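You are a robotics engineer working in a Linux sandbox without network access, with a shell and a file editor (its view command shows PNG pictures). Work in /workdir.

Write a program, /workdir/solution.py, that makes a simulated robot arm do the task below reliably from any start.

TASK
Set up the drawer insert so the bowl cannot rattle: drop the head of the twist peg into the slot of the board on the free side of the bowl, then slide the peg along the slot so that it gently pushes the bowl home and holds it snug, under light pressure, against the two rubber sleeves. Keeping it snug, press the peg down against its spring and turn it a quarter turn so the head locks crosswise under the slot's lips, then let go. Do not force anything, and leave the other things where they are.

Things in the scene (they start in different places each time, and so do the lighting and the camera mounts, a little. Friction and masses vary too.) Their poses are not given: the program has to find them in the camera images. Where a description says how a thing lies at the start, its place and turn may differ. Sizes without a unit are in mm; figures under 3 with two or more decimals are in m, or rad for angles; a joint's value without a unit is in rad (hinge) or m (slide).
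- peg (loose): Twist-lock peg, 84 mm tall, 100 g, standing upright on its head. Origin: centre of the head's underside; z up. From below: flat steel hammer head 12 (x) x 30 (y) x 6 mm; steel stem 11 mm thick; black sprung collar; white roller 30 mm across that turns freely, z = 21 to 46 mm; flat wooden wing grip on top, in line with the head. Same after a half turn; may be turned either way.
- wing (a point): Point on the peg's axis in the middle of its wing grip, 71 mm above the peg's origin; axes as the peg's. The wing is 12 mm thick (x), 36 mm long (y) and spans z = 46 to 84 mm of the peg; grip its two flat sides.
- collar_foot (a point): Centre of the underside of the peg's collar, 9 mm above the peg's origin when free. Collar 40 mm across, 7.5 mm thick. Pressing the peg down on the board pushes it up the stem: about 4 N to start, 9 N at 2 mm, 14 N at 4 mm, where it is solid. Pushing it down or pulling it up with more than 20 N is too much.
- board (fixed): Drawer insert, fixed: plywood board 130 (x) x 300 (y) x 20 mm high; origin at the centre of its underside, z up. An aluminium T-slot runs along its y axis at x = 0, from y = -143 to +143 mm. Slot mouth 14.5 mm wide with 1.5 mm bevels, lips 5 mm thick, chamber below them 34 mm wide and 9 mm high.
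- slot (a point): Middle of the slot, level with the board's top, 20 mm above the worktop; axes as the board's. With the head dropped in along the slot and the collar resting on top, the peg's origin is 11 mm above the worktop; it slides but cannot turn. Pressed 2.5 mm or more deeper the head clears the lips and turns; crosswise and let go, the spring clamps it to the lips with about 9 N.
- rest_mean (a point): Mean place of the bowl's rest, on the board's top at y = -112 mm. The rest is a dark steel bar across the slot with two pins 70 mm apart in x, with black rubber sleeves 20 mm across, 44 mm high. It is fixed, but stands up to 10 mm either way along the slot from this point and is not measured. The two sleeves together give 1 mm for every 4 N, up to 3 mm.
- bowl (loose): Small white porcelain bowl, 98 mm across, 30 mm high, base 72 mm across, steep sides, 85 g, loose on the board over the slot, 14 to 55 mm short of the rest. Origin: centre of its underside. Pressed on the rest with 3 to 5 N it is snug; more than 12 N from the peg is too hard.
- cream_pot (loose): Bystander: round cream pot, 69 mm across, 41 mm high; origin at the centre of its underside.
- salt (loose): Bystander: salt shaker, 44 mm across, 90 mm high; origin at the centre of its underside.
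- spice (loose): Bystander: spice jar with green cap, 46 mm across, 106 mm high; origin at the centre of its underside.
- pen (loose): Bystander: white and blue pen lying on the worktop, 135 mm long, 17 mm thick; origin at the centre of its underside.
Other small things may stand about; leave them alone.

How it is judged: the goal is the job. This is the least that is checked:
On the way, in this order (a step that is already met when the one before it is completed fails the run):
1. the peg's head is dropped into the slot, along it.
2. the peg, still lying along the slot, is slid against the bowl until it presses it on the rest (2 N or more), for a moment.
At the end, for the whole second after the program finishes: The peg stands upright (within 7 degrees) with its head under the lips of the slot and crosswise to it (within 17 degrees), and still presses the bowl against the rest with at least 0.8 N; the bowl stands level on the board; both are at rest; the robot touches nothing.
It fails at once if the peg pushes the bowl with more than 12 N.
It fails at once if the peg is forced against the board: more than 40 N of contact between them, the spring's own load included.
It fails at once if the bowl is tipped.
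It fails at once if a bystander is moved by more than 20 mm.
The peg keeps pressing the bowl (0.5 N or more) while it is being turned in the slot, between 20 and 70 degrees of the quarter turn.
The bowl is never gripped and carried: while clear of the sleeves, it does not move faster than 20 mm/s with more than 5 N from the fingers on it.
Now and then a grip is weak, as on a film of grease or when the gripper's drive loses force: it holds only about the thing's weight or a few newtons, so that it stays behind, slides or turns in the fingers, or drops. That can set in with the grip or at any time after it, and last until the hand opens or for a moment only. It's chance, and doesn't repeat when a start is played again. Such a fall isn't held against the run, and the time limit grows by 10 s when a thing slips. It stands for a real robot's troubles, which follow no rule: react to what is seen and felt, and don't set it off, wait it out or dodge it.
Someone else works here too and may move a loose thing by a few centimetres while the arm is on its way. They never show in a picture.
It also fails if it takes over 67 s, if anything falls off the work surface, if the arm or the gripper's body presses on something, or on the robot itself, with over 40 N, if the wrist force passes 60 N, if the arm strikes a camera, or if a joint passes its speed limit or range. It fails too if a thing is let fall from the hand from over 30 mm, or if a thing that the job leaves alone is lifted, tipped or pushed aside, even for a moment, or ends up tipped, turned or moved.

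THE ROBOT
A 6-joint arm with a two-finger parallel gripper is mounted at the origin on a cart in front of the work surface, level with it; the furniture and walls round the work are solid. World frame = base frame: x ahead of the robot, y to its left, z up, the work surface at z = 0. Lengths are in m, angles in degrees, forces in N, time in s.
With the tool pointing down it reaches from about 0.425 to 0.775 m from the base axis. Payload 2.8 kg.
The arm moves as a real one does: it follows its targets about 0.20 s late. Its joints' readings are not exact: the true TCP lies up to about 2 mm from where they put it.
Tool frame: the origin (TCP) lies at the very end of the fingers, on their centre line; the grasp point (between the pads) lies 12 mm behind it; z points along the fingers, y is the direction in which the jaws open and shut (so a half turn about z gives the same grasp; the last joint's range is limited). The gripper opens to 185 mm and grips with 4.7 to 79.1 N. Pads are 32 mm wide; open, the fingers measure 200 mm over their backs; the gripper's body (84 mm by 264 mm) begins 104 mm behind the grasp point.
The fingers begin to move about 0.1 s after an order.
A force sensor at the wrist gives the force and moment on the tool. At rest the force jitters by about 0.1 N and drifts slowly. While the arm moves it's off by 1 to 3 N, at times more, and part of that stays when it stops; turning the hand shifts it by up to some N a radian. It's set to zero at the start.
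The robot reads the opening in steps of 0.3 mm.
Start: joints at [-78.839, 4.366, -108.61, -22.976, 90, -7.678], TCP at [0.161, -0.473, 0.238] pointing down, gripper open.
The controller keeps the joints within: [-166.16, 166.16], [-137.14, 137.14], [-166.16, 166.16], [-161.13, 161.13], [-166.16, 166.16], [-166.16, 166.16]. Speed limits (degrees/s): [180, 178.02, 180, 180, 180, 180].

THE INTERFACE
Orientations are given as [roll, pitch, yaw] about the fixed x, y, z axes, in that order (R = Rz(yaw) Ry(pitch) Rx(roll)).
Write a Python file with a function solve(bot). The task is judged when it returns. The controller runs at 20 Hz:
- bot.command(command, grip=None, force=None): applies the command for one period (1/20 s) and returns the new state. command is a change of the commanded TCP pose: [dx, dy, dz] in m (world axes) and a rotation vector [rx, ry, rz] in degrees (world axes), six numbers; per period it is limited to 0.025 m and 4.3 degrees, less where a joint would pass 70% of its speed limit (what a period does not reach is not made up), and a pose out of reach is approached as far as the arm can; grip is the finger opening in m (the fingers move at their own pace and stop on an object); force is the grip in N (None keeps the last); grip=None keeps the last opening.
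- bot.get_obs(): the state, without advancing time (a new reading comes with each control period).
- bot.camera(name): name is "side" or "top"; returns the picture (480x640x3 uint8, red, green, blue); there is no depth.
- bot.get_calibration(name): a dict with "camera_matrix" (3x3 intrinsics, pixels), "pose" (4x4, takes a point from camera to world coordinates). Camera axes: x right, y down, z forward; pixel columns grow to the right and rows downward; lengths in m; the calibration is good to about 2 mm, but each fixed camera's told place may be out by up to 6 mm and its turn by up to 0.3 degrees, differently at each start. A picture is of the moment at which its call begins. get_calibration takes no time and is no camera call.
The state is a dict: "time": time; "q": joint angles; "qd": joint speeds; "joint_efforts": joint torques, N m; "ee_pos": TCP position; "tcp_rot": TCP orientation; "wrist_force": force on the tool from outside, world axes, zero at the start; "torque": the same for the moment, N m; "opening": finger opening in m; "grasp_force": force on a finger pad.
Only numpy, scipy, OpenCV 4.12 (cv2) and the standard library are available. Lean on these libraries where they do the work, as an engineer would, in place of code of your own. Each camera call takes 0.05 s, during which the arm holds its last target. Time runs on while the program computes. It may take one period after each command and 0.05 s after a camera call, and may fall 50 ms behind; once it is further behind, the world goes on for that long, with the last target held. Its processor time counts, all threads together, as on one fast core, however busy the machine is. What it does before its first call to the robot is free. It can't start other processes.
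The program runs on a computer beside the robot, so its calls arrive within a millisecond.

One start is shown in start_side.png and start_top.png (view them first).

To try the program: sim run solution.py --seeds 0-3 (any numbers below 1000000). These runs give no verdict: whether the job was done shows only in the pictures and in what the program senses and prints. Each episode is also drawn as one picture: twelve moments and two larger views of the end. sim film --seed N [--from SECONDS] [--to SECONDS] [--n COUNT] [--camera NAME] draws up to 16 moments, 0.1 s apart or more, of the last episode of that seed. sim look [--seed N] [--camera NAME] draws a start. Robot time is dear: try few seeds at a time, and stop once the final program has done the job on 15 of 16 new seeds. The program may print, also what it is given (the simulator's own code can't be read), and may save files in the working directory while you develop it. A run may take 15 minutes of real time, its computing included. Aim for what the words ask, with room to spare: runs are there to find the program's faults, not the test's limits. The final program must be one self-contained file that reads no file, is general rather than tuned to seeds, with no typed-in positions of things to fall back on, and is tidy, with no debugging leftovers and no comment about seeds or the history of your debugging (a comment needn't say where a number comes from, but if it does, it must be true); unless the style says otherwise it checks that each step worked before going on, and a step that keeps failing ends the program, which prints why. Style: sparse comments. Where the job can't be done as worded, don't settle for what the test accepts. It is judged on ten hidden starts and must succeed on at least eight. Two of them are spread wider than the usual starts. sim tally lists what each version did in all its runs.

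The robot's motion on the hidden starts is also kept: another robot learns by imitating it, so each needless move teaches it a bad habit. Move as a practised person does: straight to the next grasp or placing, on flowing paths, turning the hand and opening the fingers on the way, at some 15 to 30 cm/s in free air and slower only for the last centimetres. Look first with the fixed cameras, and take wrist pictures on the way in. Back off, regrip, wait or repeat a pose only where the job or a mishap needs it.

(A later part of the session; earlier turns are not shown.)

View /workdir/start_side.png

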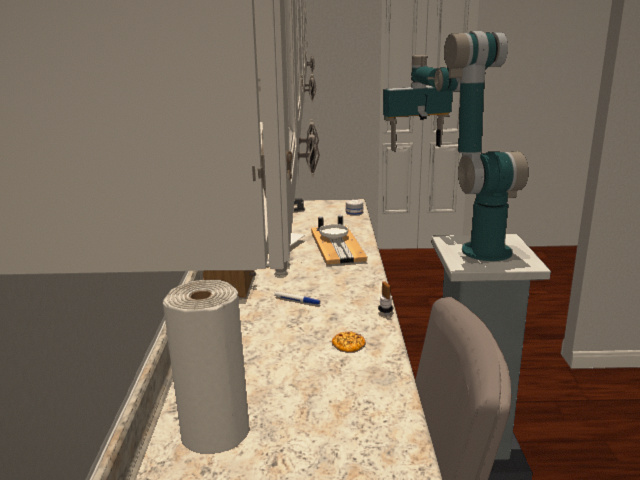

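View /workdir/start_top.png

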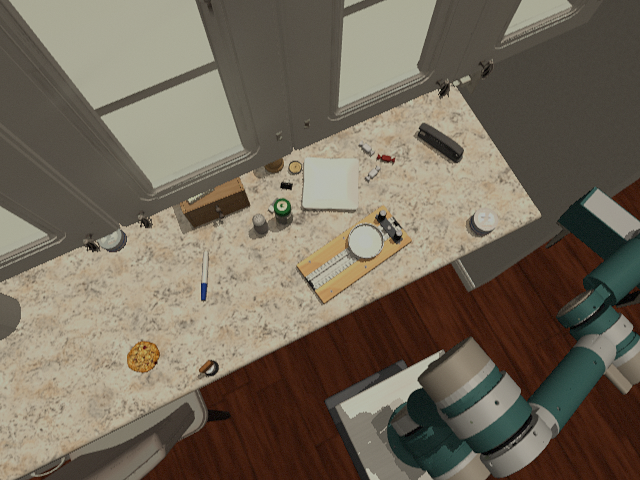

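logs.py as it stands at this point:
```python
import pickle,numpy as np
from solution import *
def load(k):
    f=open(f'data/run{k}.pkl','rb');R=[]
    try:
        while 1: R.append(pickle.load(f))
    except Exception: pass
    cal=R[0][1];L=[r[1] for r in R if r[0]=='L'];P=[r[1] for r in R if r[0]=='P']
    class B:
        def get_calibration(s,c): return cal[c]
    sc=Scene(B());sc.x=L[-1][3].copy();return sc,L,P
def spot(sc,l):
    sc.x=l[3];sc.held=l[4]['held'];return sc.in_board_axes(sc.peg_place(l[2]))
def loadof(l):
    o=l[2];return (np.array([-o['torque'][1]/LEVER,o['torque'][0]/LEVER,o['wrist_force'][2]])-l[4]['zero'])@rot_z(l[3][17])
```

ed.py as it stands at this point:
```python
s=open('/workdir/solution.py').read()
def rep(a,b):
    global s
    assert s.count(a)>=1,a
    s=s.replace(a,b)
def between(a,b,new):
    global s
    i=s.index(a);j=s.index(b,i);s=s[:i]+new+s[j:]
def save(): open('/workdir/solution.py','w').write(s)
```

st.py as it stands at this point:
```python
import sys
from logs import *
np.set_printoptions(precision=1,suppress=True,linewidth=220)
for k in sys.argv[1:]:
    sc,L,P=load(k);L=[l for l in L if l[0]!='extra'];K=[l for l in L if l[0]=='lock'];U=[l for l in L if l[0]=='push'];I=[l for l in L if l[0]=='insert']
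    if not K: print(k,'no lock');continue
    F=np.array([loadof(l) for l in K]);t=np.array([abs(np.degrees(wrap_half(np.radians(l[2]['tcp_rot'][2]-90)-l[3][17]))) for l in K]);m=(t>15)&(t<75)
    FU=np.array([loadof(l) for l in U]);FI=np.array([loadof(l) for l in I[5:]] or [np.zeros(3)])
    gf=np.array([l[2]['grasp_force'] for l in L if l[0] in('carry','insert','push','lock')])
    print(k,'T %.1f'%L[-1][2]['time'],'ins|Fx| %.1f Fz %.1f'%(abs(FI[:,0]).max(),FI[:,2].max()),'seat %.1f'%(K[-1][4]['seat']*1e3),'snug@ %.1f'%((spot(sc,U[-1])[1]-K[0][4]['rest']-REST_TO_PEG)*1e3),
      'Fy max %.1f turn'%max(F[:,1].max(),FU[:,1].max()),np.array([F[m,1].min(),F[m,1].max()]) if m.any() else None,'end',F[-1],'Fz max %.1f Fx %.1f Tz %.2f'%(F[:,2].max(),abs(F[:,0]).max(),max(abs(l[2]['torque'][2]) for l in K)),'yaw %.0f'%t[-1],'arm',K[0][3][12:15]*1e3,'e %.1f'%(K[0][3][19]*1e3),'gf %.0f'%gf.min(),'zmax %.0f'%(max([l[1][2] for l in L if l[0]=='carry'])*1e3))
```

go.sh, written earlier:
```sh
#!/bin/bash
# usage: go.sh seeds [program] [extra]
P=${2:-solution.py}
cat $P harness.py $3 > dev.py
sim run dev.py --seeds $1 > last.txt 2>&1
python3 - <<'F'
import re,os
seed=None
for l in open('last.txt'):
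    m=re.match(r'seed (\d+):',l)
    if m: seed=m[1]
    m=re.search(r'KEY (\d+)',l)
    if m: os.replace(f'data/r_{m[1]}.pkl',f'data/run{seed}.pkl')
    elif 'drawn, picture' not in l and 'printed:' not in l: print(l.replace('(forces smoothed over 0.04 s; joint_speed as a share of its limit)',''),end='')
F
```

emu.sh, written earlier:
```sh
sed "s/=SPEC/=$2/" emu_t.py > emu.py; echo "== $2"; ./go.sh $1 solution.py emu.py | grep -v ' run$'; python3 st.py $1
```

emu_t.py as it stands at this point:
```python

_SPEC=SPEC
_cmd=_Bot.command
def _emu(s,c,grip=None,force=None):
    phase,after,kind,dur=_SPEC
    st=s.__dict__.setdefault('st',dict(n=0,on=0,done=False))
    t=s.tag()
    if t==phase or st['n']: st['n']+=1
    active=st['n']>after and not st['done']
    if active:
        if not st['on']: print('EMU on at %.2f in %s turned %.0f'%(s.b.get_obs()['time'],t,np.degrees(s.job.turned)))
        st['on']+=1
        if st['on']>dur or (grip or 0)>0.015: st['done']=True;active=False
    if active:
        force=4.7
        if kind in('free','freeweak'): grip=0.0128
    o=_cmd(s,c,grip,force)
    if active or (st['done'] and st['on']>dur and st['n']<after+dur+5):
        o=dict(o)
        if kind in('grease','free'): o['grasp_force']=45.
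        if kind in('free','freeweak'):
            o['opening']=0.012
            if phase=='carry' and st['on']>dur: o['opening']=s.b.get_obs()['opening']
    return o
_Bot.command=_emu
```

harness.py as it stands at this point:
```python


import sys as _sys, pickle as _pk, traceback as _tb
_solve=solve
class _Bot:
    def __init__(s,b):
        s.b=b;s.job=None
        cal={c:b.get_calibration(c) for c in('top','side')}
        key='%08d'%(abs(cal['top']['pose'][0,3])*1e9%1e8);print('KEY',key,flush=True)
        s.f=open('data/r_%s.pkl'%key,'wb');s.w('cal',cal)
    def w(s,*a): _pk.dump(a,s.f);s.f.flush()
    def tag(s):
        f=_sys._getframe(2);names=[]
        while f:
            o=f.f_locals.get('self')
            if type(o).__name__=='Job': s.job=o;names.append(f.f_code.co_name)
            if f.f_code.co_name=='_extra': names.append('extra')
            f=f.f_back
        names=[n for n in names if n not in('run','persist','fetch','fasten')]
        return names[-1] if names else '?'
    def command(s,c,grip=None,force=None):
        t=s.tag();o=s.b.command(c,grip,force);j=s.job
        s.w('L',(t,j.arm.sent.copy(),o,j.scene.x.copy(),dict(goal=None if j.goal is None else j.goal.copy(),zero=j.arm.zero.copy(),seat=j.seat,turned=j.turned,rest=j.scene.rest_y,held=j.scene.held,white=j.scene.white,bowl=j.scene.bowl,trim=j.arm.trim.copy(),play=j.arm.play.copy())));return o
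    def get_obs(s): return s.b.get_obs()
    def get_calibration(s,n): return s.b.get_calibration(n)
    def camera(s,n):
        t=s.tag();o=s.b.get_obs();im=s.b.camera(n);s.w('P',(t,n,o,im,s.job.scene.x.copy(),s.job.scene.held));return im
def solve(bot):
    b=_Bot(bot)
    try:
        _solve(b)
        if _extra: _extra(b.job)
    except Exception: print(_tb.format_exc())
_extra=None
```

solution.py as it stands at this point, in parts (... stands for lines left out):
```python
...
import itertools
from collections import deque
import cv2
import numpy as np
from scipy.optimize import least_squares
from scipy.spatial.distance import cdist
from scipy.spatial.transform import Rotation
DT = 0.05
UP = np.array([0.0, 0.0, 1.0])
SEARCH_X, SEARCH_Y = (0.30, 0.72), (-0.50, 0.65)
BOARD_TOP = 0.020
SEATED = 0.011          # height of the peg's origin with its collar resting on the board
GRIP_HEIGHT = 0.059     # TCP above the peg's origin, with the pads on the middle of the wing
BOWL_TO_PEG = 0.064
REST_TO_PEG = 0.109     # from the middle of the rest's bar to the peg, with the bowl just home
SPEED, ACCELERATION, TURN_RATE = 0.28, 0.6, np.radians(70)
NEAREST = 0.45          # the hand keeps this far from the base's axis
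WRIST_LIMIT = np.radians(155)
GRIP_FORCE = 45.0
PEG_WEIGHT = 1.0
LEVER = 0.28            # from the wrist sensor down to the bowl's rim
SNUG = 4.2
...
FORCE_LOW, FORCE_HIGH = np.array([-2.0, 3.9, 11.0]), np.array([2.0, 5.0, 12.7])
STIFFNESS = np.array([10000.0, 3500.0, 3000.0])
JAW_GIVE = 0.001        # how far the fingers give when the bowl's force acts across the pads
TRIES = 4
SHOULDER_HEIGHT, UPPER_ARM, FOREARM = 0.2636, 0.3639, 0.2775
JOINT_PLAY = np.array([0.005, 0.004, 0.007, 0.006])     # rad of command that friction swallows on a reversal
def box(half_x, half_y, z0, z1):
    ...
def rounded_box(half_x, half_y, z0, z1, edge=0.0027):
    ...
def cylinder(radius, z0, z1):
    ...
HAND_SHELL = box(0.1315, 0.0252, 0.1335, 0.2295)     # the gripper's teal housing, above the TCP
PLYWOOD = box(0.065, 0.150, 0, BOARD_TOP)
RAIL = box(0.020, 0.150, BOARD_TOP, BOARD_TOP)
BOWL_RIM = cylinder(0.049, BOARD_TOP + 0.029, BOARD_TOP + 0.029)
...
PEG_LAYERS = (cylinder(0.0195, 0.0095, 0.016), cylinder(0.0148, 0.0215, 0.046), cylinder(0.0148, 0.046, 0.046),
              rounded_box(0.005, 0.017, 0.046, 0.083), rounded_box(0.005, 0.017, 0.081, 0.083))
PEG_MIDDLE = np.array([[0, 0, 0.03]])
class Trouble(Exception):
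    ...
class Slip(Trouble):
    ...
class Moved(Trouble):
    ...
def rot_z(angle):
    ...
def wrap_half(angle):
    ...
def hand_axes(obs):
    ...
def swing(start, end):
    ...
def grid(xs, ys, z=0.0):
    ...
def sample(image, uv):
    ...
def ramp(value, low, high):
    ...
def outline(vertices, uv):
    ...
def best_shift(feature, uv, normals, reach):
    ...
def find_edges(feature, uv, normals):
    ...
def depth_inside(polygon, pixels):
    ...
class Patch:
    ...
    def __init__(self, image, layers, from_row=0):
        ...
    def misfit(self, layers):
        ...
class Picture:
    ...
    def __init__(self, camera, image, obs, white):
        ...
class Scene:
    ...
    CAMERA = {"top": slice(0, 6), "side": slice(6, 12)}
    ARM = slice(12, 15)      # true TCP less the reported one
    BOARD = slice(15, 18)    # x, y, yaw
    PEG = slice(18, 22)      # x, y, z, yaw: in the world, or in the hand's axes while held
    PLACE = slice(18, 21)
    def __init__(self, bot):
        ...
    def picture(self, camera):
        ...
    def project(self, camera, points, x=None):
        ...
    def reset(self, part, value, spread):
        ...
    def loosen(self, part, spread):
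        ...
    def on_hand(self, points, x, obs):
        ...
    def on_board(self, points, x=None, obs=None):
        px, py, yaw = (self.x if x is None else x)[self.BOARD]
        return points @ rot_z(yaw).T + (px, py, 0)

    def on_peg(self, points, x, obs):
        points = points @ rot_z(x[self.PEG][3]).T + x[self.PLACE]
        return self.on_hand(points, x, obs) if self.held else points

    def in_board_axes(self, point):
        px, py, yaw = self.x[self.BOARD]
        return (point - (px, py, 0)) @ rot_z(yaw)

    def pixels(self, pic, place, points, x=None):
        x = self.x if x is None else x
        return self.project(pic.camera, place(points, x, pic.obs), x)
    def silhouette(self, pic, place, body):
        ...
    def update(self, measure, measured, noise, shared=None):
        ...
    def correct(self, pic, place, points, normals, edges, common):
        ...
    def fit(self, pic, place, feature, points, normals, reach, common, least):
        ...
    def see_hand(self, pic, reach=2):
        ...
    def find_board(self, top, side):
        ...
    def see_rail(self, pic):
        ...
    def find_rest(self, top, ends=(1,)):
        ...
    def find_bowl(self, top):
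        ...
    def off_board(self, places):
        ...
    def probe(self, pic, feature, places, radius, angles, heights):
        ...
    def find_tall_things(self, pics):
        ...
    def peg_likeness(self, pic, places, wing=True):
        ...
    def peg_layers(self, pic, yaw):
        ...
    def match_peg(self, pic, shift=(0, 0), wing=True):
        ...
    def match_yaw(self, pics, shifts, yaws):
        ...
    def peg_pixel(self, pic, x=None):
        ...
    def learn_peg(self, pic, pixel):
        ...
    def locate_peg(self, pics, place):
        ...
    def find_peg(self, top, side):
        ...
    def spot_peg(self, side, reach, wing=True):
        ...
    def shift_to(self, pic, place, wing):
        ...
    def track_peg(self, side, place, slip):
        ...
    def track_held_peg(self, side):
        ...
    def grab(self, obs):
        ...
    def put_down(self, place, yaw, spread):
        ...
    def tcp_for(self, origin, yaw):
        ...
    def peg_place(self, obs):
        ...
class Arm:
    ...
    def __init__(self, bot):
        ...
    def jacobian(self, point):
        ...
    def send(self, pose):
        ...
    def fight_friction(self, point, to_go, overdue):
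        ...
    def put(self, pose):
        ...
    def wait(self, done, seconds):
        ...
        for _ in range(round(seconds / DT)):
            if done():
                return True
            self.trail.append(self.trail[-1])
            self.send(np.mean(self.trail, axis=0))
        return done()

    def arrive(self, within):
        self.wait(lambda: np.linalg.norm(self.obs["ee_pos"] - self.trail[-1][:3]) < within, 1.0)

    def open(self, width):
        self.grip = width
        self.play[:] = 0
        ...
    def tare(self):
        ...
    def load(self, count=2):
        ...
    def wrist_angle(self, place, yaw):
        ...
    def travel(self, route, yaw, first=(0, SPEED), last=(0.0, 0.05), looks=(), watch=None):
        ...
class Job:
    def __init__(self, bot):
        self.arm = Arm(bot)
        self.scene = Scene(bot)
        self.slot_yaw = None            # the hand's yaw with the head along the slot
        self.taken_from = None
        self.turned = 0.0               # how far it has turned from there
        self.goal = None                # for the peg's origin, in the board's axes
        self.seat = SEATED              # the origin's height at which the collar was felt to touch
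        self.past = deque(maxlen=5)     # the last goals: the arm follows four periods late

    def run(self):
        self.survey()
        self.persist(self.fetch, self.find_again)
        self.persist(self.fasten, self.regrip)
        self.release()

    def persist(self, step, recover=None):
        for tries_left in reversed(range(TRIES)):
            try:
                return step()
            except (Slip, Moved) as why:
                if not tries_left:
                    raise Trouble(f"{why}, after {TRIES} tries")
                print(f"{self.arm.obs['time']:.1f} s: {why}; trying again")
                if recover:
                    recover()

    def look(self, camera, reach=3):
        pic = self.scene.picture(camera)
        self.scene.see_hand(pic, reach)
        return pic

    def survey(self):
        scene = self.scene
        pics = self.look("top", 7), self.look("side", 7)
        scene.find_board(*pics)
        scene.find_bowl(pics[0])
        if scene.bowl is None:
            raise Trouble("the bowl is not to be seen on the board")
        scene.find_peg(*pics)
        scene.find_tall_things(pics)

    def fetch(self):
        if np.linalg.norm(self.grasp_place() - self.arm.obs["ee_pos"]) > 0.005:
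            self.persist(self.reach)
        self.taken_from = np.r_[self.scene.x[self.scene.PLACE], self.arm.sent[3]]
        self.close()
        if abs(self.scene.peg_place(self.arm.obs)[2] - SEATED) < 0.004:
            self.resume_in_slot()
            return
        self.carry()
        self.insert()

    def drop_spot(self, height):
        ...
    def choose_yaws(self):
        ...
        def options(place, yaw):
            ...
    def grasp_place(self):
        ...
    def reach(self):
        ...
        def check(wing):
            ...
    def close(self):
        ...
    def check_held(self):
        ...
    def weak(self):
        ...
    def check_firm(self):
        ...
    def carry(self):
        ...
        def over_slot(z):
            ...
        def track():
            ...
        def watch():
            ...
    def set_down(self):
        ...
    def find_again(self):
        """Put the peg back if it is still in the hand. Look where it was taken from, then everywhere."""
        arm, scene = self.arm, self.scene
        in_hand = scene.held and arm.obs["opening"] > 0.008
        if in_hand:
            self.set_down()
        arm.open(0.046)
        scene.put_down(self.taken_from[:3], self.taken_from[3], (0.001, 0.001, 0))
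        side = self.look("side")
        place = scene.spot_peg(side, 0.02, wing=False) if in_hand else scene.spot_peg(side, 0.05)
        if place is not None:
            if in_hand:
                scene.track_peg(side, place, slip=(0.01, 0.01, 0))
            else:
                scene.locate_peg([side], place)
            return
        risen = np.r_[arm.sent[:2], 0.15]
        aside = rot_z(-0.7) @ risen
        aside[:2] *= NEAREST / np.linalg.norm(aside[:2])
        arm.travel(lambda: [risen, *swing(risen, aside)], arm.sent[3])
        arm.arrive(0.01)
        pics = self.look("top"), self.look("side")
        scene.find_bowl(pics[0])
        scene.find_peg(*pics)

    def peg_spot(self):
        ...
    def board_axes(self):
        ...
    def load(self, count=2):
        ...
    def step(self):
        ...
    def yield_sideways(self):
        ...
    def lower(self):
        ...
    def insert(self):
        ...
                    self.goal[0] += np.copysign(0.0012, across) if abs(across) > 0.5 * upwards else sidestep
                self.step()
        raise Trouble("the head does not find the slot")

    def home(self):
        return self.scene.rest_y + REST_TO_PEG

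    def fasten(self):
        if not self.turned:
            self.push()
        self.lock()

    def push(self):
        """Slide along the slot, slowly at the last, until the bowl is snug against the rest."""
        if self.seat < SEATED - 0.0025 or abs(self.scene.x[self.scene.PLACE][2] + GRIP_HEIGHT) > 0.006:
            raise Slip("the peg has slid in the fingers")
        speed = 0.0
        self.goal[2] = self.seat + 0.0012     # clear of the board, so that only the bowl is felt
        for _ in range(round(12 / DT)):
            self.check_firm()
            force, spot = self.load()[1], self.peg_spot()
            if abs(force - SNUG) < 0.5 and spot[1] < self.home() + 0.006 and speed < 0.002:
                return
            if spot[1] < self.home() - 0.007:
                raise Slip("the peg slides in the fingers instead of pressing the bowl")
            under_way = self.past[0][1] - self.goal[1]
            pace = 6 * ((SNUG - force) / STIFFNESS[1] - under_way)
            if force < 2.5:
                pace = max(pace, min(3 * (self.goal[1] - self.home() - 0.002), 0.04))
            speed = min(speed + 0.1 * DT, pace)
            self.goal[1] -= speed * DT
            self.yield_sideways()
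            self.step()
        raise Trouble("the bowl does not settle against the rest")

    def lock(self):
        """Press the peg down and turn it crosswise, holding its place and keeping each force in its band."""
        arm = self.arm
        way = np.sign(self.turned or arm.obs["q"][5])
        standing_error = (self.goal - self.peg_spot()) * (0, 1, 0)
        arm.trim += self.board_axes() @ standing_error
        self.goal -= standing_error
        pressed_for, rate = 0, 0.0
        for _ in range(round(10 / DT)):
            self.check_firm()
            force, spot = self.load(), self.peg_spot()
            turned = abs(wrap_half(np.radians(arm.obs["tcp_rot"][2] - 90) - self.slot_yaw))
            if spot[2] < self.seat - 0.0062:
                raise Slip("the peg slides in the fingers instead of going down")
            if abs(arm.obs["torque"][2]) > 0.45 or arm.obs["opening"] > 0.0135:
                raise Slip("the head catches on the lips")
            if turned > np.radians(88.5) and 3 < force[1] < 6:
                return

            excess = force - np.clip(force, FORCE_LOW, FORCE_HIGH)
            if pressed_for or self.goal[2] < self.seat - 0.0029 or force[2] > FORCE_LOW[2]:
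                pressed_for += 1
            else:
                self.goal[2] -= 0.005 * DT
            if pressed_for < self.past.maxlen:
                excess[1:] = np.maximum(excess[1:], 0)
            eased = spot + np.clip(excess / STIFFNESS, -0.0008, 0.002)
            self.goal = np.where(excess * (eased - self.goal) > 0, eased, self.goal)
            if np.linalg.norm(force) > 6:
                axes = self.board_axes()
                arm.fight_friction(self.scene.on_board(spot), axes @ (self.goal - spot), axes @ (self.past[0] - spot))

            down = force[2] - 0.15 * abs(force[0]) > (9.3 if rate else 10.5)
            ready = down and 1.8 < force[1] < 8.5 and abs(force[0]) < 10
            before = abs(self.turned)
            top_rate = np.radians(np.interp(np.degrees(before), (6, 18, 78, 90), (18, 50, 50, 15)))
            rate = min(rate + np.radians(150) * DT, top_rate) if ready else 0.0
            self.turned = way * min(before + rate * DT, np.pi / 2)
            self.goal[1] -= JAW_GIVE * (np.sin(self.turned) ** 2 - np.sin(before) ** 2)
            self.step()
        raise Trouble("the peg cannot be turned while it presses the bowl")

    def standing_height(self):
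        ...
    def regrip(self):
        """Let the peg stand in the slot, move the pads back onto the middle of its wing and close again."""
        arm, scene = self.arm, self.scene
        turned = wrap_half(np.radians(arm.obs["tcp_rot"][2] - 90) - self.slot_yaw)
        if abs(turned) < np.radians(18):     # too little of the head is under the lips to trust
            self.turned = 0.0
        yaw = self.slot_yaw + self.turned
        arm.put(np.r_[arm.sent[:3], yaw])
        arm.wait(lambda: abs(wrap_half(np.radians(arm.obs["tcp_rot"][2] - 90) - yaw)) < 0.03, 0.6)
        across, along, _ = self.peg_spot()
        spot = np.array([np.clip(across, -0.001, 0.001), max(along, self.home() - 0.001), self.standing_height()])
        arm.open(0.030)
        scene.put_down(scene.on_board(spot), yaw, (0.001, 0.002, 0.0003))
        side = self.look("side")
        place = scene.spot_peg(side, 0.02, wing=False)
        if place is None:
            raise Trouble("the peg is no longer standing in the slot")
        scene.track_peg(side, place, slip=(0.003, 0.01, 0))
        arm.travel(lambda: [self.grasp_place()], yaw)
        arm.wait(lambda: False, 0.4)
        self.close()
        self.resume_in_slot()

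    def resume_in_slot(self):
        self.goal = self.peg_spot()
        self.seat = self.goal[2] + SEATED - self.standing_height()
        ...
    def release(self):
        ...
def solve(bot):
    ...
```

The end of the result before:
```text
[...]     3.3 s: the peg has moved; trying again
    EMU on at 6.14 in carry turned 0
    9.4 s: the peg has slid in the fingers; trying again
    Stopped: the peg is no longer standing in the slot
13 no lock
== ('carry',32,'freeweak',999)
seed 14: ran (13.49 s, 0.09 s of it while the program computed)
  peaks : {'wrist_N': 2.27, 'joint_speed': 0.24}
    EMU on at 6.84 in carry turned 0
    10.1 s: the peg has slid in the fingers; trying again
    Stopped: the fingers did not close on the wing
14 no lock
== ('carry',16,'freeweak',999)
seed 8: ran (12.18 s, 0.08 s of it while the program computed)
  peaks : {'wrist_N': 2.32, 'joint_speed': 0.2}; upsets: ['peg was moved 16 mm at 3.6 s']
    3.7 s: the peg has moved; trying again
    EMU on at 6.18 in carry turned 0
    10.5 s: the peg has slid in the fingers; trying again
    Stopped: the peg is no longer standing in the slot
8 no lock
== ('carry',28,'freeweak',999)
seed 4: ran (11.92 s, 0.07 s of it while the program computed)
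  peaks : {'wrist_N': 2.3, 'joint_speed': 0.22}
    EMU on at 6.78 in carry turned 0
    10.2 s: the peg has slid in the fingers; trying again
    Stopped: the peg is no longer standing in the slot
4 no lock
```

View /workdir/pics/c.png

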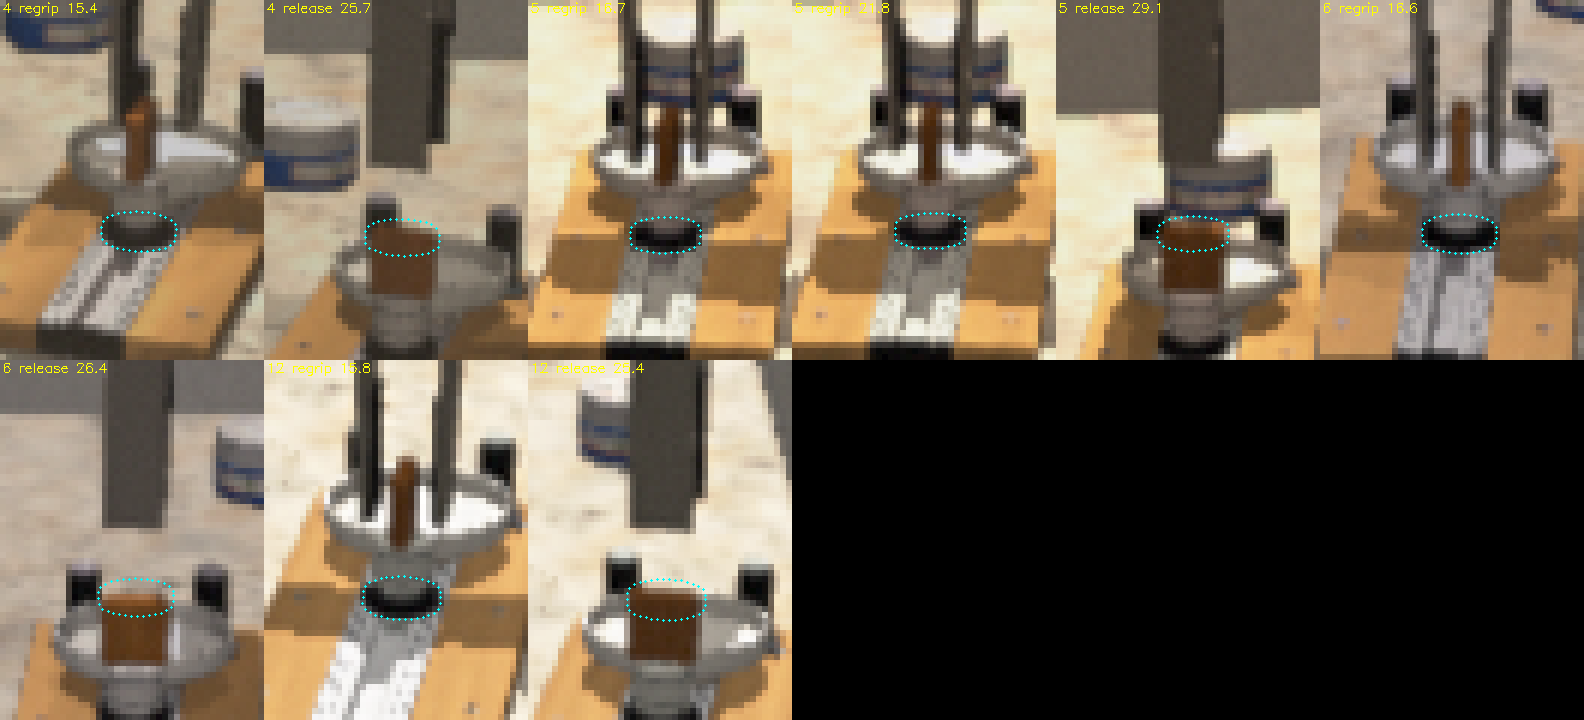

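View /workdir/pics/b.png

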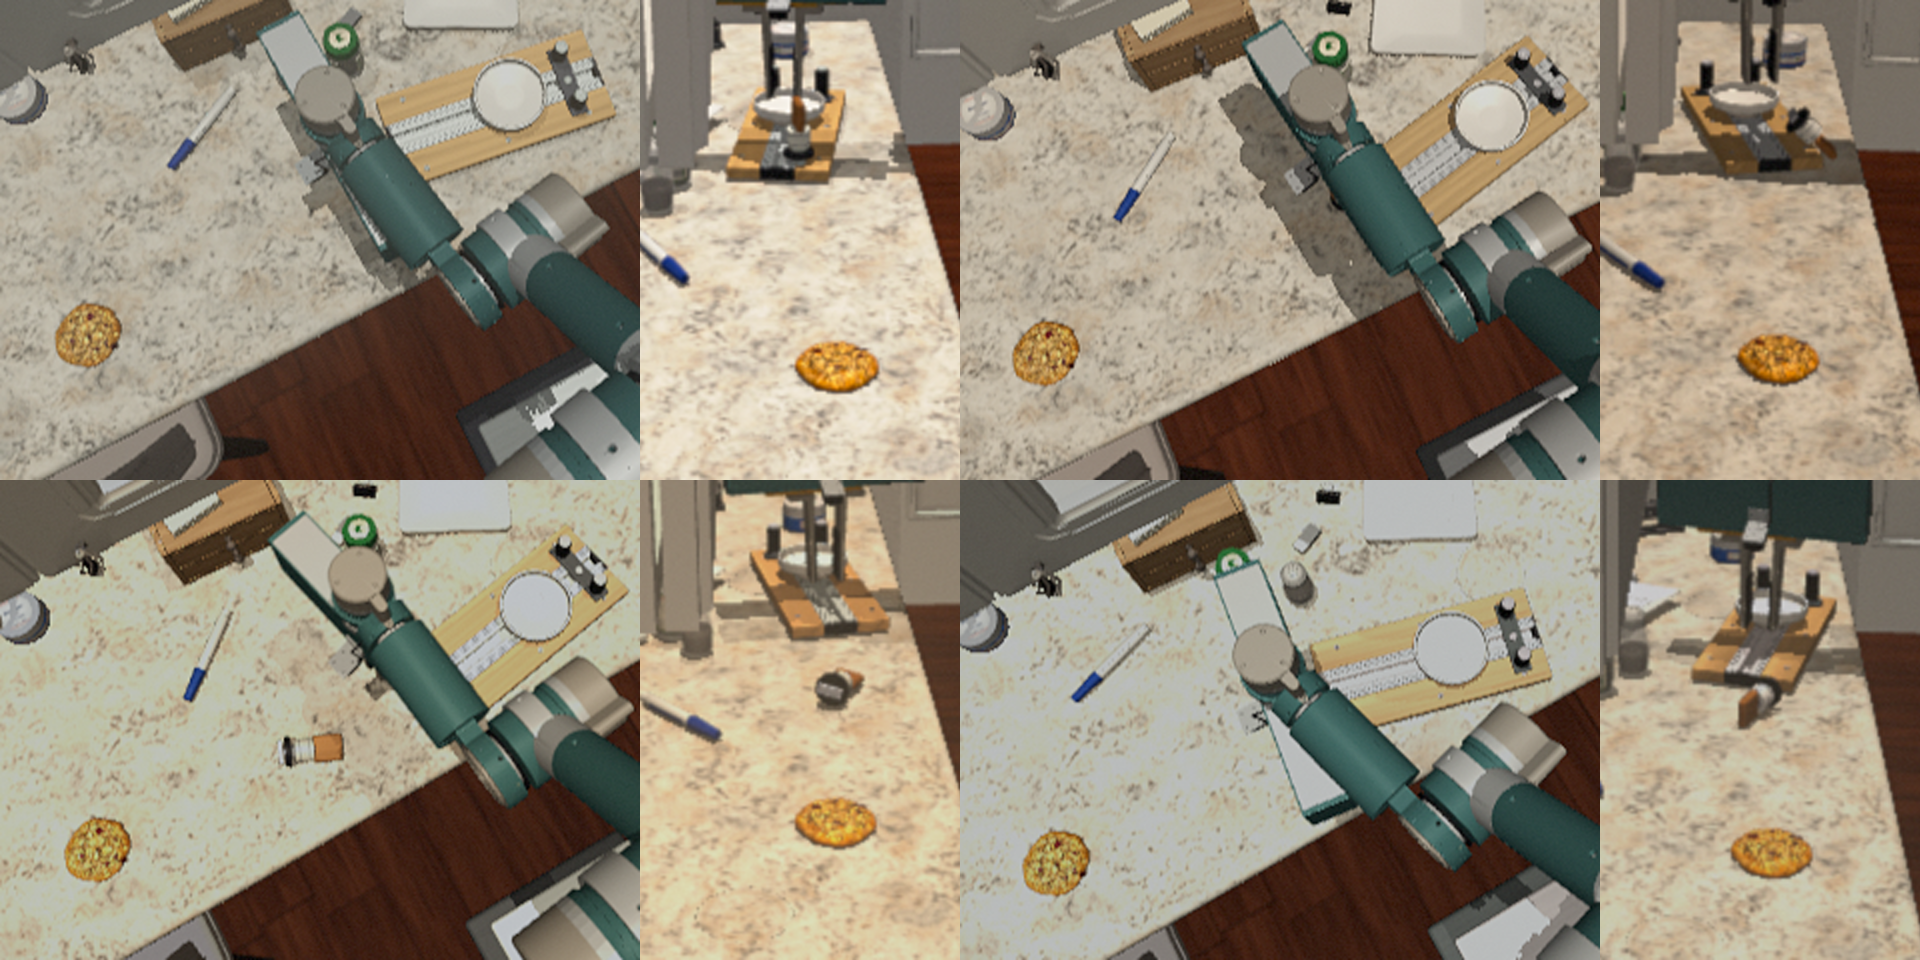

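```bash
cd /workdir; python3 - <<'E'
from logs import *
np.set_printoptions(precision=1,suppress=True,linewidth=200)
sc,L,P=load(5)
for l in L[::2]:
    o=l[2]
    if 16.2<o['time']<18.6 or 21.3<o['time']<23: print(l[0],'%.2f'%o['time'],(spot(sc,l)-[0,l[4]['rest']+REST_TO_PEG,0])*1e3,(sc.in_board_axes(o['ee_pos'])-[0,l[4]['rest']+REST_TO_PEG,0])*1e3,loadof(l),l[3][18:21]*1e3,'%.1f'%(o['opening']*1e3))
S=[p for p in P if p[1]=='side' and p[0] in('regrip','release')]
sc.x=L[-1][3];m=sc.project('side',sc.on_board(np.array([[0,0,.04]])))[0].astype(int)
cv2.imwrite('pics/c.png',cv2.resize(np.hstack([p[3][m[1]-22:m[1]+20,m[0]-20:m[0]+20] for p in S]),None,fx=12,fy=12,interpolation=0)[...,::-1])
E
```

View /workdir/pics/c.png

```text
lock 16.23 [ 0.5 -5.2  4.9] [ 0.6 -5.6 65.5] [-1.1  2.8  9.5] [  0.   -0.3 -60.4] 11.9
lock 16.33 [ 0.5 -5.4  4.8] [ 0.7 -5.7 65.4] [-1.1  2.9  9.5] [  0.   -0.3 -60.4] 11.9
regrip 16.43 [ 0.5 -5.5  4.7] [ 0.6 -5.9 65.2] [0.3 2.7 9.4] [  0.   -0.3 -60.4] 11.9
regrip 16.53 [ 0.5 -5.6  4.6] [ 0.6 -5.9 65.2] [-0.2  3.8  9.9] [  0.   -0.3 -60.4] 11.9
regrip 16.63 [ 0.2 -6.1  4.3] [ 0.4 -6.5 64.9] [ 0.2 -0.   2.1] [  0.   -0.3 -60.4] 23.4
regrip 16.78 [ 1.6  6.5 11. ] [ 0.5 -6.6 64.8] [0.  0.1 1.6] [479.8 -74.4  11. ] 29.6
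regrip 16.88 [ 1.6  6.5 11. ] [ 0.6 -6.6 64.9] [0.  0.  1.5] [479.8 -74.4  11. ] 30.0
regrip 16.98 [ 1.6  6.5 11. ] [ 0.2 -6.  64.6] [ 0.1 -0.2  1.8] [479.8 -74.4  11. ] 30.0
regrip 17.08 [ 1.6  6.5 11. ] [-1.2 -2.6 64.3] [ 0.1 -0.1  1.5] [479.8 -74.4  11. ] 30.0
regrip 17.18 [ 1.6  6.5 11. ] [-1.1  1.5 66. ] [0.  0.1 1.2] [479.8 -74.4  11. ] 30.0
regrip 17.28 [ 1.6  6.5 11. ] [ 0.5  4.2 68.4] [0.  0.1 1.9] [479.8 -74.4  11. ] 30.0
regrip 17.38 [ 1.6  6.5 11. ] [ 1.3  5.5 69.5] [ 0.  -0.   1.6] [479.8 -74.4  11. ] 30.0
regrip 17.48 [ 1.6  6.5 11. ] [ 1.5  6.  69.8] [ 0.  -0.   1.2] [479.8 -74.4  11. ] 30.0
regrip 17.58 [ 1.6  6.5 11. ] [ 1.6  6.1 69.9] [-0.  -0.   1.3] [479.8 -74.4  11. ] 30.0
regrip 17.68 [ 1.6  6.5 11. ] [ 1.7  6.2 70.1] [-0.  -0.   0.7] [479.8 -74.4  11. ] 30.0
regrip 17.78 [ 1.6  6.5 11. ] [ 1.8  6.2 70.1] [ 0.  -0.   0.7] [479.8 -74.4  11. ] 18.4
push 17.88 [ 1.5  6.5 11. ] [ 1.8  6.2 70.2] [-0.  -0.1  0.4] [  0.   -0.4 -59. ] 11.9
push 17.98 [ 1.1  6.6 11.1] [ 1.5  6.2 70.2] [-0.  -0.  -0.6] [  0.   -0.4 -59. ] 11.9
push 18.08 [ 1.1  6.5 11.6] [ 1.5  6.2 70.8] [-0.1 -0.1 -0.1] [  0.   -0.4 -59. ] 11.9
push 18.18 [ 1.6  6.5 12.2] [ 1.9  6.2 71.4] [0.  0.1 0.1] [  0.   -0.4 -59. ] 11.9
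push 18.28 [ 1.5  5.7 12.2] [ 1.8  5.4 71.4] [ 0.  -0.  -0.2] [  0.   -0.4 -59. ] 11.9
push 18.38 [ 1.4  4.5 12.2] [ 1.7  4.2 71.4] [-0.  -0.1 -0.1] [  0.   -0.4 -59. ] 11.9
push 18.48 [ 1.4  3.6 12.2] [ 1.7  3.3 71.4] [-0.  -0.1 -0.1] [  0.   -0.4 -59. ] 11.9
push 18.58 [ 1.3  2.8 12.2] [ 1.7  2.5 71.4] [ 0.  -0.  -0.1] [  0.   -0.4 -59. ] 11.9
push 21.38 [ 1.6 -6.7 12.6] [ 1.9 -7.  71.8] [0.  0.2 0.3] [  0.   -0.4 -59. ] 11.9
push 21.48 [ 1.6 -7.1 12.6] [ 1.9 -7.3 71.8] [0.1 0.2 0.1] [  0.   -0.4 -59. ] 11.9
regrip 21.58 [ 1.6 -7.3 12.6] [ 1.9 -7.6 71.8] [0.1 0.2 0.1] [  0.   -0.4 -59. ] 11.9
regrip 21.68 [ 1.6 -7.6 12.6] [ 1.9 -7.9 71.8] [-0.1 -0.   1. ] [  0.   -0.4 -59. ] 15.9
regrip 21.78 [ 1.6 -7.6 12.6] [ 1.9 -7.9 71.8] [0.  0.1 1. ] [  0.   -0.4 -59. ] 27.8
regrip 21.93 [ 1.6 -0.4 11. ] [ 2.1 -7.8 71.8] [0.  0.1 1. ] [478.7 -81.3  11. ] 30.0
regrip 22.03 [ 1.6 -0.4 11. ] [ 2.1 -7.8 71.8] [0.  0.1 1. ] [478.7 -81.3  11. ] 30.0
regrip 22.13 [ 1.6 -0.4 11. ] [ 1.9 -7.  71.4] [-0.  -0.   0.8] [478.7 -81.3  11. ] 30.0
regrip 22.23 [ 1.6 -0.4 11. ] [ 1.8 -4.6 70.6] [0.  0.  0.9] [478.7 -81.3  11. ] 30.0
regrip 22.33 [ 1.6 -0.4 11. ] [ 2.2 -2.6 70.5] [0.1 0.  1.1] [478.7 -81.3  11. ] 30.0
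regrip 22.43 [ 1.6 -0.4 11. ] [ 2.6 -1.5 70.6] [0.  0.  1.2] [478.7 -81.3  11. ] 30.0
regrip 22.53 [ 1.6 -0.4 11. ] [ 2.8 -1.  70.7] [-0.  0.  1.] [478.7 -81.3  11. ] 30.0
regrip 22.63 [ 1.6 -0.4 11. ] [ 2.9 -0.8 70.7] [-0.  -0.   0.9] [478.7 -81.3  11. ] 30.0
regrip 22.73 [ 1.6 -0.4 11. ] [ 3.  -0.8 70.8] [ 0.  -0.   0.9] [478.7 -81.3  11. ] 25.9
regrip 22.83 [ 1.6 -0.4 11. ] [ 2.9 -0.7 70.8] [-6.9  0.   4.6] [478.7 -81.3  11. ] 11.9
push 22.93 [ 2.2 -0.3 10.8] [ 2.7 -0.7 70.6] [-3.8 -0.4  4.2] [  0.   -0.6 -59.6] 11.9
```

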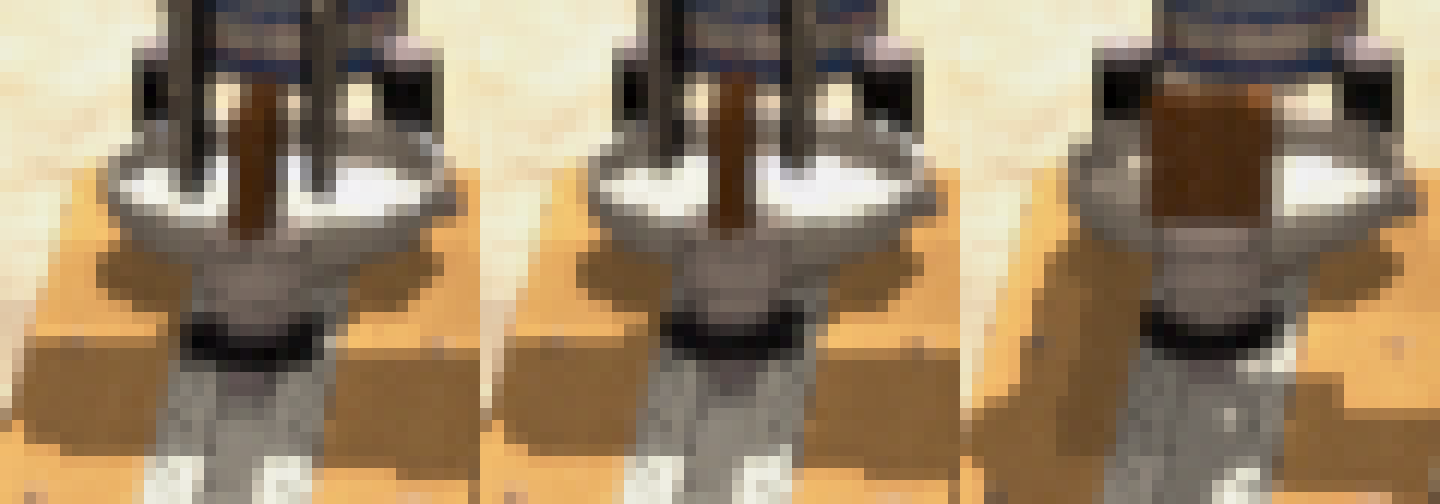

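```bash
cd /workdir; python3 - <<'E'
from ed import *
between("    def run(self):","    def look(",'''    def run(self):
        self.survey()
        self.persist(self.work, self.recover)
        self.release()

    def persist(self, step, recover=None):
        for attempt in range(1, TRIES + 1):
            try:
                if attempt > 1 and recover:
                    recover()
                return step()
            except (Slip, Moved) as why:
                if attempt == TRIES:
                    raise Trouble(f"{why}, after {TRIES} tries")
                print(f"{self.arm.obs['time']:.1f} s: {why}; trying again")

    def work(self):
        if not self.in_slot:
            self.fetch()
        if not self.turned:
            self.push()
        self.lock()

    def recover(self):
        if self.in_slot:
            self.regrip()
        else:
            self.find_again()

''')
between("    def fasten(","    def push(","")
rep("        self.taken_from = None\n","        self.taken_from = None          # the peg's place and the hand's yaw at the last pick-up\n        self.in_slot = False\n")
rep("""        if abs(self.scene.peg_place(self.arm.obs)[2] - SEATED) < 0.004:
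            self.resume_in_slot()
            return
        self.carry()
        self.insert()
""","""        if abs(self.taken_from[2] - SEATED) < 0.004:
            self.resume_in_slot()
        else:
            self.carry()
            self.insert()
        self.in_slot = True
""")
rep("""        if place is not None:
            if in_hand:
                scene.track_peg(side, place, slip=(0.01, 0.01, 0))
            else:
                scene.locate_peg([side], place)
            return
""","""        if place is None:
            self.search()
        elif in_hand:
            scene.track_peg(side, place, slip=(0.01, 0.01, 0))
        else:
            scene.locate_peg([side], place)

    def search(self):
        \"\"\"Move the open hand out of the cameras' way and look all over for the peg.\"\"\"
        arm, scene = self.arm, self.scene
""")
rep("""        if abs(turned) < np.radians(18): """,'''        if abs(turned) < np.radians(10): ''')
rep("""        arm.open(0.030)
""","""        arm.open(0.030)
        arm.pause(0.35)                      # the sleeves may spring the peg back along the slot
""")
rep("""        place = scene.spot_peg(side, 0.02, wing=False)
        if place is None:
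            raise Trouble("the peg is no longer standing in the slot")
""","""        place = scene.spot_peg(side, 0.04, wing=False)
        if place is None:
            self.in_slot, self.turned = False, 0.0
            self.search()
            return
""")
rep("""        arm.wait(lambda: False, 0.4)
        self.close()
""","""        arm.pause(0.3)
        self.close()
        scene.loosen(scene.PLACE, (0, 0.003, 0))
""")
rep("""    def arrive(""","""    def pause(self, seconds):
        self.wait(lambda: False, seconds)

    def arrive(""")
rep("""            force, spot = self.load()[1], self.peg_spot()
            if abs(force - SNUG) < 0.5 and spot[1] < self.home() + 0.006 and speed < 0.002:
                return
            if spot[1] < self.home() - 0.007:""","""            (_, force, upwards), spot = self.load(), self.peg_spot()
            if abs(force - SNUG) < 0.5 and spot[1] < self.home() + 0.010 and speed < 0.002:
                self.learn_home()
                return
            if upwards < -2:
                self.goal[2] = min(self.goal[2], spot[2] - 0.0002)
            if spot[1] < self.home() - 0.009:""")
rep("""    def lock(self):""","""    def learn_home(self):
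        \"\"\"The snug bowl tells where along the slot the peg is, and so where it sits in the hand.\"\"\"
        scene, obs = self.scene, self.arm.obs
        target = scene.tcp_for(scene.on_board(self.goal), self.slot_yaw)
        scene.update(lambda x: scene.in_board_axes(scene.on_peg(np.zeros(3), x, obs), x)[1:2],
                     self.home() - SNUG / STIFFNESS[1], 0.0015)
        self.goal[1] = self.peg_spot()[1]
        self.past.extend([self.goal.copy()] * self.past.maxlen)
        self.arm.retarget(target, scene.tcp_for(scene.on_board(self.goal), self.slot_yaw))

    def lock(self):""")
rep("""        standing_error = (self.goal - self.peg_spot()) * (0, 1, 0)
        arm.trim += self.board_axes() @ standing_error
        self.goal -= standing_error
""","")
rep("self.arm.retarget(target, scene.tcp_for(scene.on_board(self.goal), self.slot_yaw))","self.arm.trim += target - scene.tcp_for(scene.on_board(self.goal), self.slot_yaw)")
rep("""    def in_board_axes(self, point):
        px, py, yaw = self.x[self.BOARD]""","""    def in_board_axes(self, point, x=None):
        px, py, yaw = (self.x if x is None else x)[self.BOARD]""")
save()
E
sed -i "s/'run','persist','fetch','fasten'/'run','persist','fetch','work','recover'/" harness.py
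python3 - <<'E'
s=open('/workdir/emu_t.py').read()
s=s.replace("        if kind in('free','freeweak'): grip=0.0128\n","        if kind in('free','freeweak'): grip=0.0128\n        if kind=='drop' and st['on']<7: grip=0.0128\n")
open('/workdir/emu_t.py','w').write(s)
E
bash emu.sh 5 "('lock',8,'grease',999)"; bash emu.sh 6 "('lock',45,'free',999)"; bash emu.sh 13 "('carry',22,'drop',999)"; ./go.sh 16-31 | grep -v "is locked"; python3 st.py $(seq 16 31)
```

```text
== ('lock',8,'grease',999)
seed 5: ran (27.53 s, 0.08 s of it while the program computed)
  peaks : {'wrist_N': 14.52, 'joint_speed': 0.28}
    EMU on at 13.93 in lock turned 0
    16.4 s: the peg slides in the fingers instead of going down; trying again
    The peg is locked against the bowl.
5 T 26.2 ins|Fx| 0.7 Fz 3.1 seat 11.0 snug@ -2.7 Fy max 5.2 turn [2.2 4.2] end [-0.1  3.8 11.7] Fz max 13.8 Fx 8.2 Tz 0.06 yaw 89 arm [-0.2  0.  -0.2] e -0.4 gf 5 zmax 108
== ('lock',45,'free',999)
seed 6: ran (25.98 s, 0.08 s of it while the program computed)
  peaks : {'wrist_N': 12.54, 'joint_speed': 0.28}
    EMU on at 14.38 in lock turned 0
    14.6 s: the peg slides in the fingers instead of going down; trying again
    16.4 s: the grip has gone weak; trying again
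    The peg is locked against the bowl.
6 T 24.6 ins|Fx| 0.4 Fz 4.1 seat 11.0 snug@ -2.8 Fy max 5.1 turn [3.9 5.1] end [-0.2  4.3 10.8] Fz max 13.6 Fx 1.5 Tz 0.11 yaw 89 arm [-0.3 -0.1  0.3] e 0.1 gf 0 zmax 108
== ('carry',22,'drop',999)
seed 13: ran (26.74 s, 0.09 s of it while the program computed)
  peaks : {'wrist_N': 11.91, 'joint_speed': 0.28}; upsets: ['peg was moved 32 mm at 2.8 s']
    3.3 s: the peg has moved; trying again
    EMU on at 6.14 in carry turned 0
    6.7 s: the peg slipped out of the fingers; trying again
    The peg is locked against the bowl.
13 T 25.4 ins|Fx| 0.4 Fz 2.5 seat 11.2 snug@ -1.8 Fy max 4.8 turn [3.3 4.4] end [-0.2  4.3 10.9] Fz max 12.3 Fx 2.2 Tz 0.06 yaw 89 arm [ 0.4 -0.1  0.8] e -0.6 gf 0 zmax 126
seed 16: ran (21.41 s, 0.11 s of it while the program computed)
  peaks : {'wrist_N': 14.24, 'joint_speed': 0.28}; upsets: ['peg was moved 20 mm at 2.8 s']
    3.3 s: the peg has moved; trying again
    3.4 s: the peg has moved; trying again
    5.2 s: the grip has gone weak; trying again
seed 17: ran (20.65 s, 0.1 s of it while the program computed)
  peaks : {'wrist_N': 14.14, 'joint_speed': 0.29}
seed 18: ran (19.84 s, 0.09 s of it while the program computed)
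  peaks : {'wrist_N': 14.52, 'joint_speed': 0.55}; upsets: ['peg was moved 35 mm at 3.3 s']
    3.5 s: the peg has moved; trying again
seed 19: ran (21.29 s, 0.09 s of it while the program computed)
  peaks : {'wrist_N': 12.41, 'joint_speed': 0.28}
seed 20: ran (18.19 s, 0.09 s of it while the program computed)
  peaks : {'wrist_N': 16.4, 'joint_speed': 0.35}; upsets: ['peg was moved 26 mm at 3.0 s']
    3.5 s: the peg has moved; trying again
    Stopped: the head does not find the slot
seed 21: ran (1.4 s)
  peaks : {'wrist_N': 0.02, 'joint_speed': 0.0}
    Stopped: the peg is not to be seen standing upright
seed 22: ran (19.02 s, 0.07 s of it while the program computed)
  peaks : {'wrist_N': 15.05, 'joint_speed': 0.28}
seed 23: ran (20.82 s, 0.07 s of it while the program computed)
  peaks : {'wrist_N': 13.53, 'joint_speed': 0.28}; upsets: ['peg was moved 27 mm at 3.2 s']
    3.7 s: the peg has moved; trying again
seed 24: ran (20.62 s, 0.07 s of it while the program computed)
  peaks : {'wrist_N': 14.15, 'joint_speed': 0.28}; upsets: ['peg was moved 35 mm at 2.8 s']
    3.3 s: the peg has moved; trying again
seed 25: ran (21.84 s, 0.09 s of it while the program computed)
  peaks : {'wrist_N': 14.34, 'joint_speed': 0.28}
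seed 26: ran (26.33 s, 0.08 s of it while the program computed)
  peaks : {'wrist_N': 12.18, 'joint_speed': 0.46}
    16.3 s: the peg slides in the fingers instead of pressing the bowl; trying again
seed 27: ran (20.48 s, 0.08 s of it while the program computed)
  peaks : {'wrist_N': 12.73, 'joint_speed': 0.28}; upsets: ['peg was moved 32 mm at 3.2 s']
    3.7 s: the peg has moved; trying again
seed 28: ran (21.28 s, 0.08 s of it while the program computed)
  peaks : {'wrist_N': 13.7, 'joint_speed': 0.29}
    4.9 s: the grip has gone weak; trying again
seed 29: ran (24.14 s, 0.09 s of it while the program computed)
  peaks : {'wrist_N': 13.64, 'joint_speed': 0.28}
    9.6 s: the grip has gone weak; trying again
    11.4 s: the grip has gone weak; trying again
seed 30: ran (20.04 s, 0.09 s of it while the program computed)
  peaks : {'wrist_N': 12.68, 'joint_speed': 0.28}
seed 31: ran (20.92 s, 0.07 s of it while the program computed)
  peaks : {'wrist_N': 12.94, 'joint_speed': 0.28}; upsets: ['peg was moved 18 mm at 3.3 s']
    3.7 s: the peg has moved; trying again
16 run
16 T 20.1 ins|Fx| 0.4 Fz 3.0 seat 11.1 snug@ -1.6 Fy max 5.2 turn [3.7 4.8] end [ 0.9  4.7 11.7] Fz max 14.5 Fx 2.3 Tz 0.06 yaw 89 arm [0.1 0.3 0.2] e 0.1 gf 8 zmax 108
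17 T 19.3 ins|Fx| 0.6 Fz 3.4 seat 10.7 snug@ -1.7 Fy max 7.0 turn [4.9 7. ] end [ 0.8  5.  11.7] Fz max 14.0 Fx 1.4 Tz 0.12 yaw 89 arm [-0.3  0.1  0.2] e 0.2 gf 45 zmax 108
18 T 18.5 ins|Fx| 0.1 Fz 2.8 seat 11.0 snug@ -1.7 Fy max 6.6 turn [4.2 6.3] end [ 0.5  5.4 12.1] Fz max 14.0 Fx 1.5 Tz 0.15 yaw 90 arm [0.3 0.7 0.3] e -0.1 gf 45 zmax 108
19 T 19.9 ins|Fx| 0.6 Fz 3.7 seat 10.8 snug@ -4.1 Fy max 4.3 turn [2.7 3.5] end [ 0.1  3.5 13. ] Fz max 13.5 Fx 2.2 Tz 0.04 yaw 89 arm [ 0.  -2.1 -0.2] e -0.6 gf 45 zmax 108
20 no lock
Traceback (most recent call last):
  File "/workdir/st.py", line 5, in <module>
    sc,L,P=load(k);L=[l for l in L if l[0]!='extra'];K=[l for l in L if l[0]=='lock'];U=[l for l in L if l[0]=='push'];I=[l for l in L if l[0]=='insert']
           ~~~~^^^
  File "/workdir/logs.py", line 11, in load
    sc=Scene(B());sc.x=L[-1][3].copy();return sc,L,P
                       ~^^^^
IndexError: list index out of range
```

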